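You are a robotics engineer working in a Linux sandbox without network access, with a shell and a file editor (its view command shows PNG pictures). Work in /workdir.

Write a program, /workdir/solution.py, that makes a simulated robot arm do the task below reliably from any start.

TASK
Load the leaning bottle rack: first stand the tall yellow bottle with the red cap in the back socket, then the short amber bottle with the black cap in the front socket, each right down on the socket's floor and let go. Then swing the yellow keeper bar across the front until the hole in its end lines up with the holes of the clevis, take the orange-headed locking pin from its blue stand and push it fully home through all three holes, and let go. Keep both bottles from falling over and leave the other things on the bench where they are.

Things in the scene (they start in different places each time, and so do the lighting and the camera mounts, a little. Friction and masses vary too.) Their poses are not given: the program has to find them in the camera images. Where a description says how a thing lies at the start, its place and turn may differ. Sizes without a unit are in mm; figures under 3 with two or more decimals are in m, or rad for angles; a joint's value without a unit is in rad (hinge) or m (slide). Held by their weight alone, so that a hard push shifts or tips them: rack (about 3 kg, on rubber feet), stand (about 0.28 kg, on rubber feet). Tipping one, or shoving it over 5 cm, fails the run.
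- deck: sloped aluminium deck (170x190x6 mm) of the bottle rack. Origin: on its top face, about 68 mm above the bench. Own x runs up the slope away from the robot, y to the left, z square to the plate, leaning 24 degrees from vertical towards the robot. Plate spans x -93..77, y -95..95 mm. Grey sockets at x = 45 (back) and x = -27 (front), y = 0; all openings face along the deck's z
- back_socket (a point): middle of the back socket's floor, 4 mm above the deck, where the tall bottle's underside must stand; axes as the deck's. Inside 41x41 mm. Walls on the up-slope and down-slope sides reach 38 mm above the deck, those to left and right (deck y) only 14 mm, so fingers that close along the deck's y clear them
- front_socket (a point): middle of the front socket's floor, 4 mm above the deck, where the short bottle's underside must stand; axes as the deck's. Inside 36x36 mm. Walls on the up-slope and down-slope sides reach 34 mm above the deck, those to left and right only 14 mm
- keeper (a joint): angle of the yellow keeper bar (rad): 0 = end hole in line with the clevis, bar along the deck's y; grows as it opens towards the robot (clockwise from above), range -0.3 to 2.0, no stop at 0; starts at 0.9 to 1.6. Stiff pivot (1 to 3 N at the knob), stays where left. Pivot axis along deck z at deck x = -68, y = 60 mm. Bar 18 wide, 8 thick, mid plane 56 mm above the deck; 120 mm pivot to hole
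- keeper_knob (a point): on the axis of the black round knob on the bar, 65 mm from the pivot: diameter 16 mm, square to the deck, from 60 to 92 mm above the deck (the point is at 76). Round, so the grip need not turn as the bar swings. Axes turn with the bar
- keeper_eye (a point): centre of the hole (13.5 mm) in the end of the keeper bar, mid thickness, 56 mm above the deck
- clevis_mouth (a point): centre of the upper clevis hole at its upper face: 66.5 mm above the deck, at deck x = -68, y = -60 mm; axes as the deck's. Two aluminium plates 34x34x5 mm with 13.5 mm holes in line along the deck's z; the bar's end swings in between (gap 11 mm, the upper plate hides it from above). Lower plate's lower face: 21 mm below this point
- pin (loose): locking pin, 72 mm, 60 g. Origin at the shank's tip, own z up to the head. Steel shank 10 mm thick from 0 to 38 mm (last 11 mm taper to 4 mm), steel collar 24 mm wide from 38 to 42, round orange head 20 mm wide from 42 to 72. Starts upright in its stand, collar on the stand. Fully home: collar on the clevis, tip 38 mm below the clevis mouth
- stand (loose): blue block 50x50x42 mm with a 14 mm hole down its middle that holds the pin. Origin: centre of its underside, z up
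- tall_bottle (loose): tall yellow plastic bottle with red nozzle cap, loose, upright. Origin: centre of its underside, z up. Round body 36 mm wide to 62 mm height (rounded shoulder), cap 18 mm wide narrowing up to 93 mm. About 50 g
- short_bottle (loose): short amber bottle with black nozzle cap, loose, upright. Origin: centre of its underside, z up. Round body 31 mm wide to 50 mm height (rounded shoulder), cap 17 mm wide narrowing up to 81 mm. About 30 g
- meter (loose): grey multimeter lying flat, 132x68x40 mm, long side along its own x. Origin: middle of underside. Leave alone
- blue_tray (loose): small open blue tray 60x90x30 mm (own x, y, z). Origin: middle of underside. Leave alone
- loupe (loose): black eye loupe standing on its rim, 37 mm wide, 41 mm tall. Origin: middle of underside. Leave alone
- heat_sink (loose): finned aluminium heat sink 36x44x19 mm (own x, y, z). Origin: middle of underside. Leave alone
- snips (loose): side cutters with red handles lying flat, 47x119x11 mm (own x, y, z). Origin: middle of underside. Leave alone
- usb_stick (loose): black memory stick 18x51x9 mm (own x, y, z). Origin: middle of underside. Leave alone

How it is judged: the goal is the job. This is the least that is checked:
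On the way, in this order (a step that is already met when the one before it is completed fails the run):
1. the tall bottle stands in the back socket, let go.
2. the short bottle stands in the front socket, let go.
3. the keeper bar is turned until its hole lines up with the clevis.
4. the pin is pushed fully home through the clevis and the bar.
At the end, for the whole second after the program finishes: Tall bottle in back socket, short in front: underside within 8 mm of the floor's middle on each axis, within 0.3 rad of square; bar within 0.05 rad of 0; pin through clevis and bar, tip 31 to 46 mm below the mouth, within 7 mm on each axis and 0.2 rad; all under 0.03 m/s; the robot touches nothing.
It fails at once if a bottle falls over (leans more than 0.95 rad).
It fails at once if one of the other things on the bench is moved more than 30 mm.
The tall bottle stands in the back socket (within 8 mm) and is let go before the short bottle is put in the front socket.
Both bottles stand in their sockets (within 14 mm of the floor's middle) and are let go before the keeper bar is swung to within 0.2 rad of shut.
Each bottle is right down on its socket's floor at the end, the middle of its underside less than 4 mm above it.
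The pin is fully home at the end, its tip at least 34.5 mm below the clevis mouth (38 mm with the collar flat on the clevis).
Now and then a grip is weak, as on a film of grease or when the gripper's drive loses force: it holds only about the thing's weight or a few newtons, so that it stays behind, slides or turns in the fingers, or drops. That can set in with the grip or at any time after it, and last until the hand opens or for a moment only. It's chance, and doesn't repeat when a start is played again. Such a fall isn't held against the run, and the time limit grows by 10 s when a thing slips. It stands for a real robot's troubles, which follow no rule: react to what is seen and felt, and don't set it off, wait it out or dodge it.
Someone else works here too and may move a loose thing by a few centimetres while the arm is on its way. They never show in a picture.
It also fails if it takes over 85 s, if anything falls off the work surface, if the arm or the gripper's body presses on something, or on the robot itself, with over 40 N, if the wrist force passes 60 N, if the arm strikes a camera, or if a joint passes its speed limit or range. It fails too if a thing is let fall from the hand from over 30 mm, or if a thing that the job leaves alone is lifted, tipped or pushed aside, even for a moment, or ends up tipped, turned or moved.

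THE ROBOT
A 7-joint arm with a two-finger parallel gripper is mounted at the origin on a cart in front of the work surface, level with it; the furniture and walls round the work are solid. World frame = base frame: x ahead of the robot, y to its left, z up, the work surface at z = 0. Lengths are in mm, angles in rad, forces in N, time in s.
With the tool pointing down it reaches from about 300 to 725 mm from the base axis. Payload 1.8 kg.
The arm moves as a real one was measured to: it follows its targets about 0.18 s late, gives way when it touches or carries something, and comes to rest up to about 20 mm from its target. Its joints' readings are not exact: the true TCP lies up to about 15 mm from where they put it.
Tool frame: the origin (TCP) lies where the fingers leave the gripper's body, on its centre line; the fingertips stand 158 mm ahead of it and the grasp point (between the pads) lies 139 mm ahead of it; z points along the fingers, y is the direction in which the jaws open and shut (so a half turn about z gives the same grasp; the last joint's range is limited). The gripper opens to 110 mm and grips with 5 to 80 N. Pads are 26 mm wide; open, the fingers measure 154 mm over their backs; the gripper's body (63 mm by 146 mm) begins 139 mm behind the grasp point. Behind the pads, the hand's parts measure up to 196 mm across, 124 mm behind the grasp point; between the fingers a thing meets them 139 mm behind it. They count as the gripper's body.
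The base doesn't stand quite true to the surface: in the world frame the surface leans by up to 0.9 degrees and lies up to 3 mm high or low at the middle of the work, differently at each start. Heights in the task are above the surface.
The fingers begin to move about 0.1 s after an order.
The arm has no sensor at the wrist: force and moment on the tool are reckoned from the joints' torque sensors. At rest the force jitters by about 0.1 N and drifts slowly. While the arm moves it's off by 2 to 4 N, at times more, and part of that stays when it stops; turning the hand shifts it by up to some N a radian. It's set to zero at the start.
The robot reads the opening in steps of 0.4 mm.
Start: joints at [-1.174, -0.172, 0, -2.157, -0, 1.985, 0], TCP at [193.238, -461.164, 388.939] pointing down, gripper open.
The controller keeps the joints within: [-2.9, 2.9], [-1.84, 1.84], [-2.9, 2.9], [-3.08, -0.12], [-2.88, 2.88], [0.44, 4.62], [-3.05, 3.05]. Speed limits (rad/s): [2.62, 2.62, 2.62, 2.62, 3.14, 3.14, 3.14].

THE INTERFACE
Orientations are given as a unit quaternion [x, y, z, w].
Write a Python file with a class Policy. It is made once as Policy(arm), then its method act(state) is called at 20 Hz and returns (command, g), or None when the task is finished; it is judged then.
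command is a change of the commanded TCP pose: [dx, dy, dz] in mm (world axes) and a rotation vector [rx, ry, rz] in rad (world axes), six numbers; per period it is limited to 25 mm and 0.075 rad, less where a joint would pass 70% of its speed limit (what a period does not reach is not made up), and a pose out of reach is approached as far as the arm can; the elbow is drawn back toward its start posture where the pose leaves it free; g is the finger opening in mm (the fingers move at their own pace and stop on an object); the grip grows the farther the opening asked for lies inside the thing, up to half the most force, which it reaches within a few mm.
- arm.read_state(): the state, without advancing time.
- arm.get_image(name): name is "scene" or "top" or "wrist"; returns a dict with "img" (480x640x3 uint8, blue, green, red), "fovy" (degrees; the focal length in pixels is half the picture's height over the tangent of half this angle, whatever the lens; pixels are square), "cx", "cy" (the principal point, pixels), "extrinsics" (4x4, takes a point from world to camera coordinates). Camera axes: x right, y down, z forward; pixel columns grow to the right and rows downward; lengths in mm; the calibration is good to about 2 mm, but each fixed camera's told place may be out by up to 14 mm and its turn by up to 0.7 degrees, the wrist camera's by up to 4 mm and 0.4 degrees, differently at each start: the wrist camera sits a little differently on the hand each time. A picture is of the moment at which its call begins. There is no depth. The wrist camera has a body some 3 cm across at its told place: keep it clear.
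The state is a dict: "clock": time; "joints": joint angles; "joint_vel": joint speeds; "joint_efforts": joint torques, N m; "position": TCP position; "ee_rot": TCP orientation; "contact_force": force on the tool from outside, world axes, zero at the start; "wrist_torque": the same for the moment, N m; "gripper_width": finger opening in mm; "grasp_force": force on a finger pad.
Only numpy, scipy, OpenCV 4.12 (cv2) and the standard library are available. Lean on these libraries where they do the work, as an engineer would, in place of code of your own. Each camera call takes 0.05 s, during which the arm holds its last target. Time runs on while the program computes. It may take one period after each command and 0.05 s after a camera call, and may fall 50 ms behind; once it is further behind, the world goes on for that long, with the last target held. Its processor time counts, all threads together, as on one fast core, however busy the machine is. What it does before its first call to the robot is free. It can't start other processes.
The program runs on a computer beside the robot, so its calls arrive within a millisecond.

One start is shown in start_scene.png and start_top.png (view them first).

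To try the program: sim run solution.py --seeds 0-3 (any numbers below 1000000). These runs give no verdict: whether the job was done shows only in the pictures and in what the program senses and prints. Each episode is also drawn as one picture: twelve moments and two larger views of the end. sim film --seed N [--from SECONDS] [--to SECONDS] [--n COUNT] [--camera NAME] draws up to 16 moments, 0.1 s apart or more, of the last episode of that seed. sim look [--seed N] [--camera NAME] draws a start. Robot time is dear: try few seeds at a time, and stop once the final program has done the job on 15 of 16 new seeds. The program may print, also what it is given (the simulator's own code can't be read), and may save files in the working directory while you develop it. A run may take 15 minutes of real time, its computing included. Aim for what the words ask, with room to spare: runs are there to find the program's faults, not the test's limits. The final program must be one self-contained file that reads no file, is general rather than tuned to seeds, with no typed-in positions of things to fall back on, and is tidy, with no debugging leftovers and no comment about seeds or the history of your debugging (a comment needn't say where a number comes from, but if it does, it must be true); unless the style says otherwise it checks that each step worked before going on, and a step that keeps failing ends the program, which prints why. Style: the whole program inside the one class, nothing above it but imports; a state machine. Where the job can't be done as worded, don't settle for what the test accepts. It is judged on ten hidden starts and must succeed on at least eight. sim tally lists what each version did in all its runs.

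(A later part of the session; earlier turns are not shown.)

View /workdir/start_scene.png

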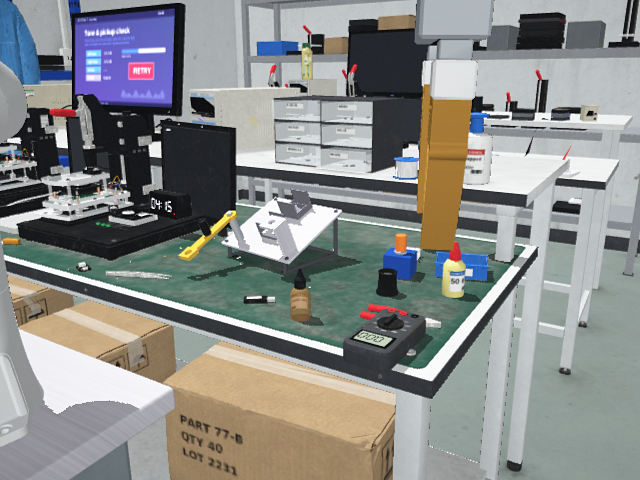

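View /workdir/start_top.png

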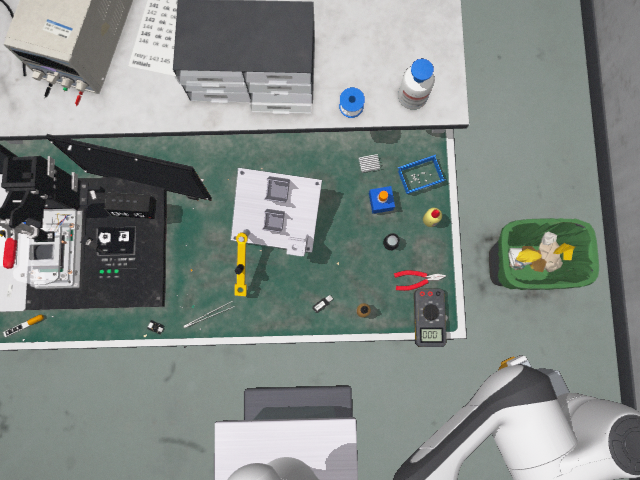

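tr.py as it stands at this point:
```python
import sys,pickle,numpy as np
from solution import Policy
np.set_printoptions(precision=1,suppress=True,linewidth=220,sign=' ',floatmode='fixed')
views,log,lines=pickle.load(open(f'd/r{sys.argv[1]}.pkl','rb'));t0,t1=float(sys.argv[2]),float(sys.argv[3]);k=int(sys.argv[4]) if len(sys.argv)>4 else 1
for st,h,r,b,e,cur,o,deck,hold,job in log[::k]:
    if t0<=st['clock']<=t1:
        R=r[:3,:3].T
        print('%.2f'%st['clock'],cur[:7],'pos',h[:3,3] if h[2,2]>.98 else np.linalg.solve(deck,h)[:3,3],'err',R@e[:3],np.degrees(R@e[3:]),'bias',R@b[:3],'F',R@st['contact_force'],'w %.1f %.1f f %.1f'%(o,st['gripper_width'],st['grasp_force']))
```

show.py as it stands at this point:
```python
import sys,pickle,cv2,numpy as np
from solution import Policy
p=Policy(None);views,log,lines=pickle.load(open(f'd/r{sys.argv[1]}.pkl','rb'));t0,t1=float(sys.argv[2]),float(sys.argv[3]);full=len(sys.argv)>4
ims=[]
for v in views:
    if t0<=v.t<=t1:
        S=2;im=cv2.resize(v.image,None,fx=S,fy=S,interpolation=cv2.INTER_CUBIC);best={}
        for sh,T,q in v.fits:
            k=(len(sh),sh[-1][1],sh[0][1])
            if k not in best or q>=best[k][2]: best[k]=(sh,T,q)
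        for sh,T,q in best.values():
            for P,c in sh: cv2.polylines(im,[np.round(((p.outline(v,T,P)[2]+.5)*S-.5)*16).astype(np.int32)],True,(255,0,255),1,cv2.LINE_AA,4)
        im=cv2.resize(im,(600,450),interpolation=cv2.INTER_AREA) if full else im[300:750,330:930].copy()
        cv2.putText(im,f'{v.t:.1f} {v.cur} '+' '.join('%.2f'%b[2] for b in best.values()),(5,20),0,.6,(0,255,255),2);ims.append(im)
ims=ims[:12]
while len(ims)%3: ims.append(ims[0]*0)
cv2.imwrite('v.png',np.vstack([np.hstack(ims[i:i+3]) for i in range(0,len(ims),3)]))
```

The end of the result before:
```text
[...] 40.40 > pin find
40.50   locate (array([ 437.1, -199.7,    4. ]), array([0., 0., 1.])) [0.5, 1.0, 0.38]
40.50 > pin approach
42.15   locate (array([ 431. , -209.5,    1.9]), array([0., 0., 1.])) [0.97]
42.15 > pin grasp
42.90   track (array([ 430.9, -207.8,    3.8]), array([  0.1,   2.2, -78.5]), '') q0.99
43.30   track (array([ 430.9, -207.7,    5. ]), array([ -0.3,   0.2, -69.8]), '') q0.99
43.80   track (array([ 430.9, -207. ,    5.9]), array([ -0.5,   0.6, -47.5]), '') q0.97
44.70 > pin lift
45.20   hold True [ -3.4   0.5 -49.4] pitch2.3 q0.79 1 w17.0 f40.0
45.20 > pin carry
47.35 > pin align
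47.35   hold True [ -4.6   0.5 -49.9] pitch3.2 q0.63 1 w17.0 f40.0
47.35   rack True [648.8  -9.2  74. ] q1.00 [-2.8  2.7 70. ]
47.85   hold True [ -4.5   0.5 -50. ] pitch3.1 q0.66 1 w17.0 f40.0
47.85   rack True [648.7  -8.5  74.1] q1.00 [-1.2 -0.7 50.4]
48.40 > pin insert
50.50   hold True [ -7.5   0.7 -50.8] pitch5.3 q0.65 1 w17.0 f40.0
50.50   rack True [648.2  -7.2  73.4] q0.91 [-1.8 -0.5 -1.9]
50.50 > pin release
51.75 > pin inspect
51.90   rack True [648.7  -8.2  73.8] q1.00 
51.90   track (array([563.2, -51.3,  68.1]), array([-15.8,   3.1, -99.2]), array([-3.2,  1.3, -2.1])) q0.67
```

View /workdir/pics/film_11_0.png

```bash
cd /workdir; python3 tr.py 0511 9.4 12.7 2; python3 tr.py 0511 28 38.2 4;python3 tr.py 0511 43.8 52 3; python3 show.py 0511 25 41 f; cp v.png v2.png; python3 show.py 0511 42 53
```

View /workdir/v2.png

View /workdir/v.png

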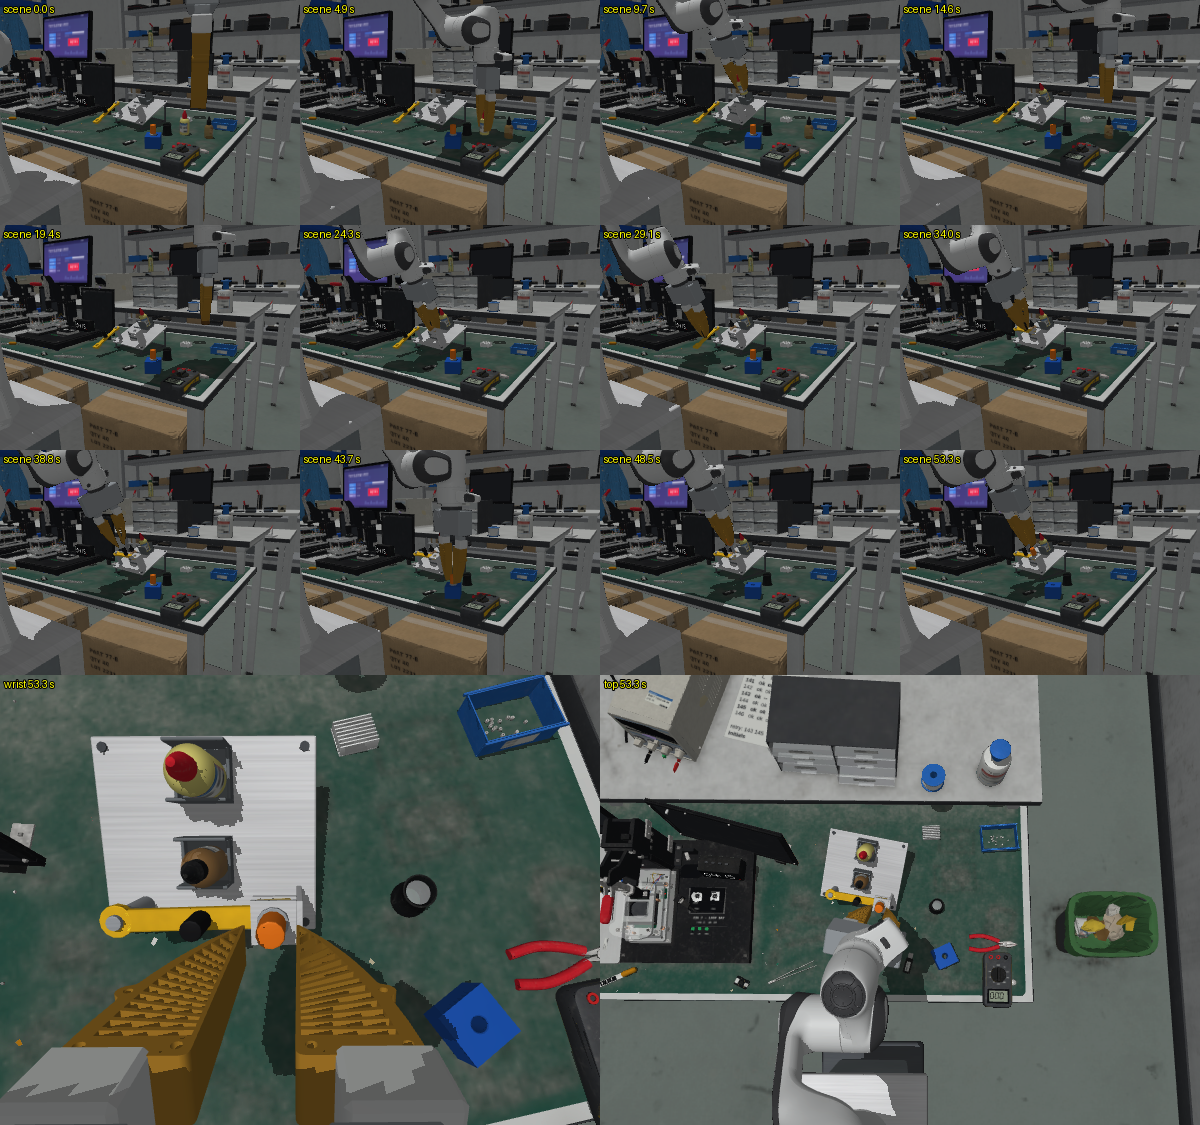

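```text
9.40 align pos [ 44.8   0.2  74.4] err [ 0.1 -0.6 -0.5] [-0.1  0.1  0.0] bias [ 0.5 -1.3  4.9] F [-8.4 -3.9  0.2] w 28.0 32.9 f 40.0
9.50 align pos [45.2 -0.2 70.4] err [-0.4 -0.1 -1.0] [-0.0  0.1  0.1] bias [ 0.5 -1.3  4.7] F [-6.8 -3.8 -2.7] w 28.0 32.9 f 40.0
9.60 insert pos [44.9 -0.9 69.6] err [-0.1  0.6 -0.3] [ 0.0  0.1  0.2] bias [ 0.4 -1.2  4.7] F [-7.7 -4.3 -1.1] w 28.0 32.9 f 40.0
9.70 insert pos [44.7 -0.8 69.3] err [ 0.1  0.6 -0.5] [ 0.0  0.0  0.1] bias [ 0.4 -1.1  4.7] F [-7.3 -4.7 -1.0] w 28.0 32.9 f 40.0
9.80 insert pos [44.4 -0.4 67.6] err [ 0.4  0.1 -1.1] [-0.0  0.0  0.1] bias [ 0.5 -1.1  4.7] F [-6.8 -4.7 -0.7] w 28.0 32.9 f 40.0
9.90 insert pos [44.1 -0.0 65.2] err [ 0.7 -0.3 -1.2] [-0.1  0.0  0.1] bias [ 0.6 -1.1  4.7] F [-6.7 -4.5  0.6] w 28.0 32.9 f 40.0
10.00 insert pos [ 44.0   0.2  62.7] err [ 0.8 -0.4 -1.2] [-0.1  0.0  0.0] bias [ 0.8 -1.2  4.7] F [-7.3 -5.5  0.4] w 28.0 32.9 f 40.0
10.10 insert pos [ 44.1   0.0  60.2] err [ 0.7 -0.3 -1.2] [-0.1  0.0 -0.0] bias [ 0.9 -1.2  4.7] F [-6.8 -3.1  1.1] w 28.0 32.9 f 40.0
10.20 insert pos [44.4 -0.2 57.3] err [ 0.4 -0.1 -1.3] [-0.0  0.0 -0.1] bias [ 1.0 -1.3  4.7] F [-7.3 -3.6 -0.1] w 28.0 32.9 f 40.0
10.30 insert pos [44.6 -0.3 53.1] err [ 0.2  0.1 -1.5] [-0.0  0.0 -0.1] bias [ 1.0 -1.3  4.7] F [-6.2 -3.8 -0.4] w 28.0 32.9 f 40.0
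10.40 insert pos [44.5 -0.4 48.5] err [ 0.3  0.1 -1.5] [-0.0  0.0 -0.1] bias [ 1.1 -1.2  4.7] F [-7.1 -2.7 -0.1] w 28.0 32.9 f 40.0
10.50 insert pos [44.5 -0.3 44.0] err [ 0.4  0.0 -1.4] [-0.0  0.0 -0.1] bias [ 1.1 -1.2  4.7] F [-7.7 -2.2 -0.4] w 28.0 32.9 f 40.0
10.60 insert pos [44.5 -0.3 39.5] err [ 0.4  0.0 -1.4] [-0.0  0.0 -0.1] bias [ 1.2 -1.2  4.7] F [-7.2 -2.9  0.1] w 28.0 32.9 f 40.0
10.70 insert pos [44.5 -0.3 35.0] err [ 0.3  0.0 -1.5] [-0.0  0.0 -0.0] bias [ 1.2 -1.2  4.7] F [-6.3 -2.8 -0.1] w 28.0 32.9 f 40.0
10.80 insert pos [44.4 -0.4 31.6] err [ 0.4  0.1 -1.1] [-0.0 -0.0 -0.1] bias [ 1.3 -1.2  4.7] F [-7.2 -3.0  0.5] w 28.0 32.9 f 40.0
10.90 insert pos [44.4 -0.3 29.2] err [ 0.4 -0.0 -1.1] [-0.0 -0.0 -0.0] bias [ 1.4 -1.2  4.7] F [-7.3 -2.5  0.6] w 28.0 32.9 f 40.0
11.00 insert pos [45.3 -0.0 28.7] err [-0.4 -0.3 -3.2] [-0.0  0.1 -0.0] bias [ 1.4 -1.2  4.7] F [-7.8 -2.5  0.6] w 28.0 32.9 f 40.0
11.10 insert pos [ 45.7   0.0  28.6] err [-0.8 -0.3 -5.6] [ 0.0  0.1 -0.0] bias [ 1.2 -1.3  4.7] F [-8.9 -3.1  3.7] w 28.0 32.9 f 40.0
11.20 insert pos [ 45.7   0.0  28.6] err [-0.7 -0.3 -8.0] [ 0.0  0.1 -0.1] bias [ 1.0 -1.4  4.7] F [-9.7 -3.3  5.6] w 28.0 32.9 f 40.0
11.30 release pos [46.6 -0.7 28.6] err [ -0.7  -0.4 -10.5] [ 0.0  0.1 -0.1] bias [ 0.9 -1.4  4.7] F [-10.3  -3.5   7.0] w 28.0 32.9 f 40.0
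11.45 release pos [46.6 -0.7 28.6] err [-0.8 -0.4 -9.9] [ 0.0  0.1 -0.1] bias [ 0.9 -1.4  4.7] F [-10.1  -3.3   5.3] w 28.0 32.9 f 40.0
11.55 release pos [47.0 -0.8 29.8] err [-1.1 -0.2 -8.3] [ 0.0  0.2 -0.1] bias [ 0.9 -1.4  4.7] F [-8.3 -2.5 -1.6] w 28.0 32.9 f 40.0
11.65 release pos [47.1 -1.2 31.3] err [-1.3  0.1 -4.8] [ 0.0  0.2 -0.0] bias [ 0.9 -1.4  4.7] F [-7.2 -2.3 -0.4] w 48.0 32.9 f 40.0
11.75 release pos [46.1 -1.8 30.2] err [-0.4  0.8 -3.7] [ 0.1  0.1 -0.0] bias [ 0.9 -1.4  4.7] F [-6.5 -2.9 -1.0] w 48.0 40.8 f 0.0
11.85 release pos [46.1 -2.2 30.1] err [-0.4  1.2 -3.6] [ 0.1  0.1  0.0] bias [ 0.9 -1.4  4.7] F [-6.8 -2.9 -1.2] w 48.0 47.2 f 0.0
11.95 release pos [46.1 -2.2 30.1] err [-0.3  1.2 -3.6] [ 0.1  0.1  0.0] bias [ 0.8 -1.1  3.9] F [-6.3 -2.7 -1.5] w 48.0 48.0 f 0.0
12.05 release pos [46.0 -1.8 30.1] err [-0.3  0.8 -3.3] [ 0.1  0.1  0.1] bias [ 0.8 -0.9  3.2] F [-7.0 -3.2 -1.7] w 48.0 48.0 f 0.0
12.15 release pos [46.6 -1.2 32.7] err [-0.9  0.2 -0.5] [ 0.1  0.1  0.1] bias [ 0.7 -0.9  3.1] F [-5.9 -3.2 -3.7] w 48.0 48.0 f 0.0
12.25 release pos [47.3 -0.4 44.2] err [-1.6 -0.8  2.8] [ 0.1 -0.0  0.0] bias [ 0.7 -0.9  3.1] F [-8.3 -2.0 -1.8] w 48.0 48.0 f 0.0
12.35 release pos [48.5 -0.1 65.6] err [-2.7 -1.4  3.3] [ 0.1 -0.0  0.0] bias [ 0.7 -0.9  3.2] F [-7.4 -2.4  0.0] w 48.0 48.0 f 0.0
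12.45 release pos [49.6 -0.5 90.9] err [-3.7 -1.3  0.9] [ 0.1  0.1  0.1] bias [ 0.6 -1.0  3.2] F [-7.1 -2.7 -0.5] w 48.0 48.0 f 0.0
12.55 release pos [ 49.6  -1.1 111.4] err [-3.5 -0.9 -1.9] [ 0.1  0.3  0.1] bias [ 0.4 -1.0  3.2] F [-6.5 -2.5  1.5] w 48.0 48.0 f 0.0
12.65 inspect pos [ 48.9  -1.9 121.2] err [-2.7 -0.3 -3.3] [ 0.1  0.4  0.1] bias [-0.1 -1.1  2.7] F [-7.2 -2.7  0.6] w 48.0 48.0 f 0.0
28.00 reach_k pos [-129.6   52.5   90.8] err [-2.8  1.0 -4.5] [ 0.3  0.4 -0.0] bias [ 1.6 -1.4  2.3] F [-8.8 -3.1  1.4] w 30.0 30.2 f 0.0
28.20 reach_k pos [-133.9   53.3   68.8] err [ 1.3 -0.2  0.3] [-0.1 -0.2 -0.1] bias [ 1.5 -1.3  1.8] F [-8.9 -3.4 -2.7] w 30.0 29.9 f 0.0
28.40 reach_k pos [-134.7   54.3   67.1] err [ 1.9 -1.3  1.9] [-0.3 -0.3 -0.0] bias [ 2.6 -1.7  2.8] F [-7.3 -2.8 -0.6] w 30.0 29.9 f 0.0
28.60 reach_k pos [-131.3   54.4   69.8] err [-1.4 -1.0 -0.8] [-0.2  0.2 -0.0] bias [ 2.7 -1.9  2.9] F [-7.2 -3.2 -1.4] w 14.5 29.9 f 0.0
28.80 reach_k pos [-131.2   54.1   69.8] err [-1.6 -0.7 -0.8] [-0.2  0.2  0.0] bias [ 2.7 -1.9  2.9] F [-7.3 -3.3 -0.8] w 14.5 14.7 f 2.7
29.00 swing pos [-131.3   53.9   69.8] err [-1.5 -0.5 -0.8] [-0.2  0.1  0.0] bias [ 2.7 -2.2  2.9] F [-7.2 -2.2 -0.4] w 14.5 14.7 f 3.7
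29.20 swing pos [-131.2   53.8   69.8] err [-1.5 -1.0 -0.8] [-0.2  0.1  0.2] bias [ 2.7 -2.5  2.9] F [-7.5 -1.9 -0.9] w 14.5 14.7 f 3.7
29.40 swing pos [-131.2   53.6   70.0] err [-1.7 -3.1 -1.0] [-0.3  0.1  0.2] bias [ 2.5 -3.3  2.9] F [-8.4 -0.5 -2.6] w 14.5 14.7 f 3.7
29.60 swing pos [-130.6   48.9   69.8] err [-1.8 -3.3 -0.8] [-0.2  0.0  0.2] bias [ 2.1 -4.1  2.9] F [-10.9   0.2  -1.1] w 14.5 14.7 f 3.7
29.80 swing pos [-128.6   40.3   69.8] err [-1.6 -2.1 -0.8] [-0.1 -0.0  0.1] bias [ 1.4 -4.6  2.9] F [-9.2  2.5  0.2] w 14.5 14.7 f 3.7
30.00 swing pos [-124.9   31.2   69.7] err [-1.5 -2.3 -0.7] [-0.1 -0.0  0.0] bias [ 0.6 -4.9  2.9] F [-9.9  2.1 -0.0] w 14.5 14.7 f 3.7
30.20 swing pos [-119.0   21.6   69.7] err [-1.7 -2.7 -0.7] [-0.1  0.0  0.1] bias [-0.4 -5.1  2.9] F [-11.5   4.4  -0.2] w 14.5 14.7 f 3.7
30.40 swing pos [-110.7   12.4   69.6] err [-1.6 -2.8 -0.6] [-0.2  0.1  0.1] bias [-1.4 -5.0  2.9] F [-12.2   3.9   0.4] w 14.5 14.7 f 3.7
30.60 swing pos [-100.8    4.9   69.5] err [-1.3 -2.7 -0.5] [-0.2  0.0  0.1] bias [-2.3 -4.8  2.9] F [-11.6   4.9   1.4] w 14.5 14.7 f 3.7
30.80 swing pos [-90.9  -0.2  69.5] err [-1.0 -2.6 -0.5] [-0.3  0.0  0.1] bias [-3.0 -4.6  2.9] F [-13.1   5.7   1.6] w 14.5 14.7 f 3.7
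31.00 swing pos [-82.2  -3.0  69.4] err [-0.7 -2.6 -0.4] [-0.4 -0.0  0.1] bias [-3.5 -4.5  2.9] F [-13.6   6.1   0.7] w 14.5 14.7 f 3.7
31.20 swing pos [-75.5  -4.4  69.4] err [-0.3 -2.3 -0.4] [-0.3 -0.0  0.1] bias [-3.8 -4.6  2.9] F [-12.2   7.0   0.2] w 14.5 14.7 f 3.7
31.40 swing pos [-71.4  -4.7  69.4] err [-0.2 -1.9 -0.4] [-0.3 -0.0  0.0] bias [-3.9 -5.1  2.9] F [-13.3   6.8   0.6] w 14.5 14.7 f 3.7
31.60 swing pos [-70.0  -4.7  69.4] err [-0.3 -1.9 -0.4] [-0.2  0.1 -0.0] bias [-3.9 -5.9  2.9] F [-14.3   7.8   1.7] w 14.5 14.7 f 3.7
31.80 swing pos [-69.8  -4.9  69.4] err [-0.1 -1.8 -0.4] [-0.2  0.1 -0.0] bias [-3.9 -6.7  2.9] F [-13.6   7.5   1.5] w 14.5 14.7 f 3.7
32.00 swing pos [-69.7  -4.9  69.4] err [-0.1 -1.7 -0.4] [-0.2  0.0 -0.1] bias [-3.9 -7.4  2.9] F [-13.3   7.3   1.1] w 14.5 14.7 f 3.7
32.20 swing pos [-69.7  -4.9  69.4] err [-0.1 -1.7 -0.4] [-0.2 -0.0 -0.0] bias [-3.9 -8.2  2.9] F [-13.4   7.3   1.1] w 14.5 14.7 f 3.7
32.40 swing pos [-69.6  -4.9  69.5] err [-0.1 -1.6 -0.5] [-0.2 -0.0  0.0] bias [-3.9 -8.9  2.9] F [-12.9   7.4   1.2] w 14.5 14.7 f 3.7
32.60 swing pos [-69.5  -4.9  69.5] err [-0.1 -1.5 -0.5] [-0.2 -0.0  0.1] bias [-3.9 -9.6  2.9] F [-13.5   7.4   0.9] w 14.5 14.7 f 3.7
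32.80 swing pos [-69.1  -5.0  69.5] err [-0.0 -1.1 -0.5] [-0.1 -0.0  0.0] bias [ -3.9 -10.1   2.9] F [-13.4   7.5   1.6] w 14.5 14.7 f 3.7
33.00 swing pos [-69.0  -5.0  69.5] err [-0.0 -1.0 -0.5] [-0.1 -0.0  0.0] bias [ -3.9 -10.6   2.9] F [-13.3   7.7   2.0] w 14.5 14.7 f 3.7
33.20 swing pos [-68.8  -5.0  69.5] err [-0.0 -0.8 -0.5] [-0.1 -0.0 -0.0] bias [ -3.9 -11.0   2.9] F [-13.2   7.7   1.9] w 14.5 14.7 f 3.7
33.45 swing pos [-69.2  -2.7  68.8] err [-2.3  0.4  0.2] [ 0.2  0.2 -0.8] bias [ -3.8 -11.0   3.0] F [-12.0   8.0  -1.1] w 14.5 14.7 f 3.7
33.65 swing pos [-67.3  -2.8  68.6] err [-2.2  1.0  0.4] [ 0.0  0.1  0.1] bias [ -3.9 -10.7   3.0] F [-12.2   8.5  -0.5] w 14.5 14.7 f 3.7
33.85 swing pos [-67.0  -2.8  68.6] err [-2.2  1.0  0.4] [ 0.0  0.0  0.0] bias [ -3.9 -10.2   3.0] F [-12.1   8.1  -0.2] w 14.5 14.7 f 3.7
34.05 swing pos [-67.0  -2.8  68.6] err [-2.2  1.0  0.4] [ 0.0  0.0  0.1] bias [-3.9 -9.8  3.0] F [-12.3   8.0  -0.3] w 14.5 14.7 f 3.7
34.25 swing pos [-67.0  -2.8  68.6] err [-2.2  1.0  0.4] [ 0.0 -0.0  0.1] bias [-3.9 -9.3  3.0] F [-12.2   7.8  -0.1] w 14.5 14.7 f 3.7
34.45 swing pos [-67.0  -2.8  68.6] err [-2.2  1.0  0.4] [-0.0  0.0  0.0] bias [-3.9 -8.9  3.0] F [-12.5   7.3  -0.3] w 14.5 14.7 f 3.7
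34.65 swing pos [-67.1  -2.8  68.6] err [-2.2  0.9  0.4] [-0.0 -0.0  0.0] bias [-3.9 -8.5  3.0] F [-12.2   6.9   0.2] w 14.5 14.7 f 3.7
34.85 swing pos [-67.1  -2.9  68.6] err [-2.1  0.9  0.4] [-0.0 -0.0  0.1] bias [-3.9 -8.1  3.0] F [-12.3   6.7   0.4] w 14.5 14.7 f 3.7
35.05 swing pos [-67.1  -2.8  68.5] err [-2.2  0.9  0.5] [-0.0 -0.0  0.0] bias [-3.9 -7.7  3.0] F [-12.2   6.6   0.3] w 14.5 14.7 f 3.7
35.25 swing pos [-67.0  -2.8  68.6] err [-2.1  0.9  0.5] [ 0.0 -0.0  0.0] bias [-4.0 -7.3  3.0] F [-12.1   6.9   0.5] w 14.5 14.7 f 3.7
35.50 swing pos [-67.0  -2.7  68.6] err [-2.3  0.1  0.4] [-0.0  0.0  0.2] bias [-4.0 -7.2  3.0] F [-13.4   6.9   0.4] w 14.5 14.7 f 3.7
35.70 swing pos [-67.0  -2.8  68.6] err [-2.2  0.9  0.4] [ 0.1  0.1 -0.3] bias [-3.9 -7.0  3.0] F [-12.6   6.9   0.2] w 14.5 14.7 f 3.7
35.90 swing pos [-67.0  -2.7  68.6] err [-2.3  1.0  0.4] [ 0.1  0.0 -0.2] bias [-3.9 -6.5  3.0] F [-13.2   6.8   0.5] w 14.5 14.7 f 3.7
36.10 swing pos [-67.0  -2.7  68.6] err [-2.3  1.0  0.4] [ 0.1  0.0 -0.2] bias [-3.9 -6.1  3.0] F [-13.2   6.5   0.8] w 14.5 14.7 f 3.7
36.30 swing pos [-67.0  -2.7  68.6] err [-2.3  1.0  0.4] [ 0.1  0.0 -0.1] bias [-3.9 -5.7  3.0] F [-13.0   6.3   0.7] w 14.5 14.7 f 3.7
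36.50 swing pos [-67.0  -2.7  68.6] err [-2.3  1.0  0.4] [ 0.1  0.0 -0.1] bias [-3.9 -5.3  3.0] F [-13.0   6.4   0.7] w 14.5 14.7 f 3.7
36.70 swing pos [-67.0  -2.7  68.6] err [-2.3  1.0  0.4] [ 0.1  0.0 -0.1] bias [-3.9 -4.8  3.0] F [-13.1   6.5   1.0] w 14.5 14.7 f 3.7
36.90 swing pos [-67.0  -2.7  68.6] err [-2.3  1.0  0.4] [ 0.1  0.0 -0.1] bias [-3.9 -4.4  3.0] F [-13.0   6.3   1.0] w 14.5 14.7 f 3.7
37.10 swing pos [-67.0  -2.7  68.6] err [-2.3  1.0  0.4] [ 0.1  0.0 -0.1] bias [-3.9 -4.0  3.0] F [-13.1   6.3   0.9] w 14.5 14.7 f 3.7
37.35 swing pos [-66.8  -2.7  68.9] err [-2.3  0.9  0.4] [ 0.1  0.0 -0.1] bias [-3.9 -3.8  3.0] F [-13.4   6.2   0.9] w 25.0 14.7 f 3.7
37.55 swing pos [-66.4  -4.5  68.7] err [-0.4  1.3  0.5] [ 0.1 -0.1  0.1] bias [-3.9 -3.8  3.0] F [-14.4   4.9  -0.3] w 25.0 24.6 f 0.0
37.75 swing pos [-66.1  -5.9  68.9] err [ 0.9  1.6  0.7] [ 0.1 -0.1  0.3] bias [-3.6 -3.2  3.2] F [-15.2   4.7  -0.6] w 25.0 24.9 f 0.0
37.95 swing pos [-66.2  -7.2  88.2] err [ 2.2  1.6  2.5] [-0.1 -0.3  0.2] bias [-3.5 -3.0  3.4] F [-12.6   5.7  -2.3] w 25.0 24.9 f 0.0
38.15 check_k pos [-64.2  -5.6 114.1] err [ 0.7  3.5 -3.1] [ 0.4 -0.1  0.3] bias [-3.2 -2.2  3.0] F [-15.9   3.9  -0.4] w 25.0 24.9 f 0.0
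43.95 grasp pos [ 431.8 -208.2   53.0] err [ 0.2  0.2  1.2] [ 0.0 -0.0  0.1] bias [-0.9 -0.2  3.0] F [-5.2 -3.2 -1.0] w 44.0 43.8 f 0.0
44.10 grasp pos [ 432.8 -208.0   54.3] err [-0.4 -0.1  0.5] [ 0.0  0.1 -0.0] bias [-0.9 -0.2  3.3] F [-5.1 -4.1 -1.5] w 44.0 43.8 f 0.0
44.25 grasp pos [ 433.2 -208.0   55.0] err [-0.8 -0.2 -0.1] [ 0.0  0.2 -0.0] bias [-0.9 -0.2  3.3] F [-5.3 -3.7 -2.2] w 23.0 43.8 f 0.0
44.40 grasp pos [ 433.1 -208.2   55.0] err [-0.8 -0.1 -0.1] [ 0.0  0.2 -0.0] bias [-0.9 -0.2  3.3] F [-5.6 -3.7 -2.2] w 23.0 24.6 f 0.0
44.55 grasp pos [ 433.1 -208.2   55.0] err [-0.8 -0.1 -0.1] [ 0.0  0.2 -0.0] bias [-0.9 -0.2  3.3] F [-5.6 -3.5 -2.3] w 12.0 23.1 f 0.0
44.70 lift pos [ 433.1 -208.2   55.0] err [-0.8 -0.0 -0.1] [ 0.0  0.2 -0.0] bias [-1.0 -0.2  3.3] F [-5.9 -3.3 -2.0] w 12.0 17.0 f 40.0
44.85 lift pos [ 433.0 -208.1   55.3] err [-0.7 -0.1  0.1] [ 0.0  0.2 -0.0] bias [-1.2 -0.2  3.3] F [-5.5 -3.7 -3.5] w 12.0 17.0 f 40.0
45.00 lift pos [ 432.4 -207.3   64.2] err [ 0.2 -0.5  2.4] [-0.0 -0.0 -0.0] bias [-1.2 -0.2  3.6] F [-5.4 -4.0 -1.5] w 12.0 17.0 f 40.0
45.15 lift pos [ 433.4 -207.6   69.3] err [-0.8 -0.7 -0.4] [-0.1  0.2 -0.0] bias [-1.4 -0.5  3.7] F [-4.7 -4.7 -2.7] w 12.0 17.0 f 40.0
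45.35 carry pos [ 432.5 -207.5   69.3] err [ 0.1 -0.4 -0.3] [-0.1  0.1 -0.0] bias [-1.5 -0.6  3.6] F [-5.1 -4.4 -2.9] w 12.0 17.0 f 40.0
45.50 carry pos [ 432.1 -207.3   71.7] err [ 0.5 -0.4  1.0] [-0.1 -0.1 -0.0] bias [-1.4 -0.7  3.6] F [-5.6 -4.4 -4.0] w 12.0 17.0 f 40.0
45.65 carry pos [ 432.8 -207.3   89.0] err [-0.1 -0.7  2.9] [-0.1 -0.2 -0.0] bias [-1.4 -0.7  3.8] F [-6.1 -3.3 -3.2] w 12.0 17.0 f 40.0
45.80 carry pos [ 433.8 -207.3  122.9] err [-1.0 -1.1  2.0] [-0.2 -0.1 -0.1] bias [-1.4 -0.8  3.8] F [-4.6 -4.1 -2.3] w 12.0 17.0 f 40.0
45.95 carry pos [ 433.7 -207.4  159.8] err [-1.0 -0.9 -0.3] [-0.2  0.1 -0.2] bias [-1.4 -0.8  3.9] F [-5.0 -3.5 -2.0] w 12.0 17.0 f 40.0
46.10 carry pos [ 435.0 -204.1  183.8] err [-0.6 -0.2 -1.3] [-0.1  0.2 -0.1] bias [-1.3 -0.8  3.8] F [-5.6 -4.7  0.9] w 12.0 17.0 f 40.0
46.25 carry pos [ 441.6 -189.3  189.9] err [ 0.2  0.1 -1.3] [-0.0 -0.2 -0.0] bias [-1.1 -0.7  3.9] F [-6.1 -3.9 -0.8] w 12.0 17.0 f 40.0
46.40 carry pos [ 455.7 -162.7  188.0] err [-0.2 -0.6 -0.3] [-0.0 -0.3 -0.0] bias [-0.7 -0.6  3.9] F [-7.2 -4.7 -1.2] w 12.0 17.0 f 40.0
46.55 carry pos [ -89.7 -151.7  165.2] err [ 0.3 -2.3 -1.5] [ 0.0 -0.3 -0.1] bias [-0.4 -0.6  4.0] F [-5.7 -4.0 -0.4] w 12.0 17.0 f 40.0
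46.70 carry pos [ -81.1 -114.1  161.1] err [ 0.8 -2.5 -3.0] [ 0.1 -0.1 -0.1] bias [-0.1 -0.6  4.0] F [-7.4 -2.1 -0.8] w 12.0 17.0 f 40.0
46.85 carry pos [-74.5 -84.1 156.2] err [ 1.5 -1.9 -2.9] [-0.0 -0.2 -0.1] bias [ 0.2 -0.6  3.9] F [-6.9 -2.2 -0.7] w 12.0 17.0 f 40.0
47.00 carry pos [-70.1 -66.8 152.5] err [ 1.8 -0.4 -2.0] [ 0.1 -0.3 -0.1] bias [ 0.4 -0.7  3.7] F [-8.2 -2.2 -1.3] w 12.0 17.0 f 40.0
47.15 carry pos [-67.6 -60.2 150.4] err [ 0.9 -0.6 -0.8] [ 0.0 -0.3 -0.1] bias [ 0.7 -0.8  3.3] F [-7.1 -1.4  0.0] w 12.0 17.0 f 40.0
47.30 carry pos [-67.6 -59.9 148.4] err [ 1.1 -0.6  1.1] [-0.1 -0.3 -0.1] bias [ 1.0 -1.0  3.5] F [-8.0 -2.1  0.6] w 12.0 17.0 f 40.0
47.50 align pos [-67.5 -57.9 149.2] err [ 0.6 -0.3  0.2] [-0.0 -0.3  0.0] bias [ 1.3 -1.1  3.7] F [-7.6 -2.9  0.5] w 12.0 17.0 f 40.0
47.65 align pos [-65.6 -58.5 144.1] err [-1.1 -0.5 -1.4] [-0.0  0.1  0.0] bias [ 1.3 -1.1  3.7] F [-7.1 -3.9  1.6] w 12.0 17.0 f 40.0
47.80 align pos [-66.8 -60.3 131.1] err [ 0.6 -0.0 -0.2] [-0.0 -0.2  0.1] bias [ 1.3 -1.2  3.5] F [-7.8 -4.4 -2.4] w 12.0 17.0 f 40.0
48.00 align pos [-66.4 -60.8 128.4] err [ 0.7 -0.3  1.3] [-0.1 -0.2  0.1] bias [ 1.7 -1.3  4.0] F [-6.1 -2.5 -1.3] w 12.0 17.0 f 40.0
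48.15 align pos [-65.8 -60.0 124.7] err [-0.4 -0.4 -0.3] [-0.0  0.0  0.0] bias [ 1.7 -1.4  4.1] F [-8.3 -3.9 -0.6] w 12.0 17.0 f 40.0
48.30 align pos [-67.1 -60.0 122.7] err [ 1.0 -0.4  0.8] [ 0.0 -0.1  0.0] bias [ 1.9 -1.5  4.3] F [-7.5 -3.9  0.5] w 12.0 17.0 f 40.0
48.45 insert pos [-66.8 -60.2 123.0] err [ 0.7 -0.2  0.6] [ 0.0 -0.1  0.1] bias [ 2.2 -1.6  4.4] F [-7.4 -3.7 -0.4] w 12.0 17.0 f 40.0
48.60 insert pos [-66.2 -60.1 122.5] err [-0.0 -0.3 -0.3] [-0.1  0.0  0.0] bias [ 2.3 -1.6  4.4] F [-7.3 -3.6  0.3] w 12.0 17.0 f 40.0
48.75 insert pos [-66.2 -60.5 119.1] err [ 0.0  0.1 -0.7] [-0.0  0.1 -0.0] bias [ 2.3 -1.7  4.4] F [-6.1 -1.8 -0.0] w 12.0 17.0 f 40.0
48.90 insert pos [-66.7 -60.9 115.2] err [ 0.5  0.5 -0.6] [-0.0  0.0 -0.0] bias [ 2.4 -1.5  4.4] F [-7.1 -2.0 -0.0] w 12.0 17.0 f 40.0
49.05 insert pos [-66.8 -60.4 111.0] err [ 0.6 -0.0 -0.6] [-0.0  0.0 -0.0] bias [ 2.5 -1.5  4.4] F [-7.8 -2.2  0.5] w 12.0 17.0 f 40.0
49.20 insert pos [-68.0 -59.7 104.3] err [ 1.8 -0.7 -0.7] [ 0.0 -0.1 -0.0] bias [ 2.9 -1.6  4.3] F [-9.0 -2.7  1.7] w 12.0 17.0 f 40.0
49.35 insert pos [-68.2 -60.0  97.3] err [ 2.0 -0.4 -0.5] [ 0.0 -0.1 -0.0] bias [ 3.4 -1.7  4.3] F [-7.2 -2.2  0.2] w 12.0 17.0 f 40.0
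49.50 insert pos [-68.1 -60.2  90.2] err [ 1.9 -0.2 -0.2] [-0.0 -0.2 -0.0] bias [ 3.8 -1.7  4.3] F [-8.6 -3.1 -1.0] w 12.0 16.6 f 40.0
49.65 insert pos [-68.3 -59.7  83.4] err [ 2.1 -0.7 -0.1] [-0.0 -0.2 -0.0] bias [ 4.3 -1.9  4.3] F [-8.2 -2.9 -1.9] w 12.0 16.6 f 40.0
49.80 insert pos [-68.1 -59.8  78.6] err [ 1.9 -0.6  0.4] [-0.1 -0.2 -0.0] bias [ 4.9 -2.1  4.2] F [-8.3 -2.4 -0.1] w 12.0 16.6 f 40.0
49.95 insert pos [-67.0 -59.8  77.5] err [ 0.7 -0.6 -2.1] [ 0.0  0.0 -0.0] bias [ 5.2 -2.2  4.2] F [-9.5 -4.5  8.3] w 12.0 17.0 f 40.0
50.10 insert pos [-66.9 -59.8  77.4] err [ 0.5 -0.6 -5.8] [ 0.1  0.1 -0.1] bias [ 5.4 -2.4  4.2] F [-9.4 -3.6  8.9] w 12.0 17.0 f 40.0
50.25 insert pos [-66.3 -59.9  77.2] err [-0.4 -0.5 -9.3] [ 0.2  0.2 -0.1] bias [ 5.5 -2.6  4.2] F [-11.5  -2.7  14.9] w 12.0 17.0 f 40.0
50.40 insert pos [-66.2 -59.9  77.1] err [ -0.7  -0.4 -13.0] [ 0.2  0.3 -0.1] bias [ 5.6 -2.7  4.2] F [-12.5  -2.4  17.4] w 12.0 17.0 f 40.0
50.60 release pos [-65.3 -60.6  77.8] err [ -0.9  -0.5 -15.5] [ 0.2  0.3 -0.1] bias [ 5.6 -2.8  4.2] F [-12.9  -3.4  16.9] w 12.0 17.0 f 40.0
50.75 release pos [-66.2 -60.5  78.6] err [  0.1  -0.6 -13.0] [ 0.2  0.2 -0.1] bias [ 5.6 -2.8  4.2] F [-8.2 -3.2 -2.5] w 12.0 17.0 f 40.0
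50.90 release pos [-66.3 -60.9  80.7] err [ 0.7 -0.3 -5.1] [-0.0  0.2  0.1] bias [ 5.6 -2.8  4.2] F [-8.2 -2.1 -1.1] w 32.0 17.0 f 40.0
51.05 release pos [-66.9 -61.3  79.8] err [ 1.4  0.2 -4.2] [-0.1  0.1  0.2] bias [ 5.6 -2.8  4.2] F [-7.3 -4.3 -0.5] w 32.0 29.5 f 0.0
51.20 release pos [-65.7 -61.2  80.2] err [ 0.2  0.1 -4.5] [-0.1  0.2  0.2] bias [ 5.6 -2.8  3.7] F [-7.7 -4.2 -0.6] w 32.0 31.8 f 0.0
51.35 release pos [-64.8 -61.2  80.4] err [-0.8 -0.0 -4.3] [-0.1  0.2  0.3] bias [ 5.5 -2.8  2.3] F [-8.0 -3.1 -1.8] w 32.0 32.1 f 0.0
51.50 release pos [-63.2 -63.0  87.9] err [-2.2  1.8  1.3] [ 0.1  0.1 -0.1] bias [ 5.4 -2.7  2.2] F [-7.1 -1.9 -2.4] w 32.0 32.1 f 0.0
51.65 release pos [-60.3 -64.0 110.9] err [-5.2  2.8  2.4] [ 0.3  0.1  0.0] bias [ 5.1 -2.5  2.4] F [-6.8 -3.9 -0.3] w 32.0 32.1 f 0.0
51.80 inspect pos [-59.1 -62.4 126.3] err [-6.8  1.2 -2.8] [ 0.0  0.6  0.1] bias [ 3.3 -2.1  2.0] F [-5.7 -3.7  0.1] w 32.0 32.1 f 0.0
```

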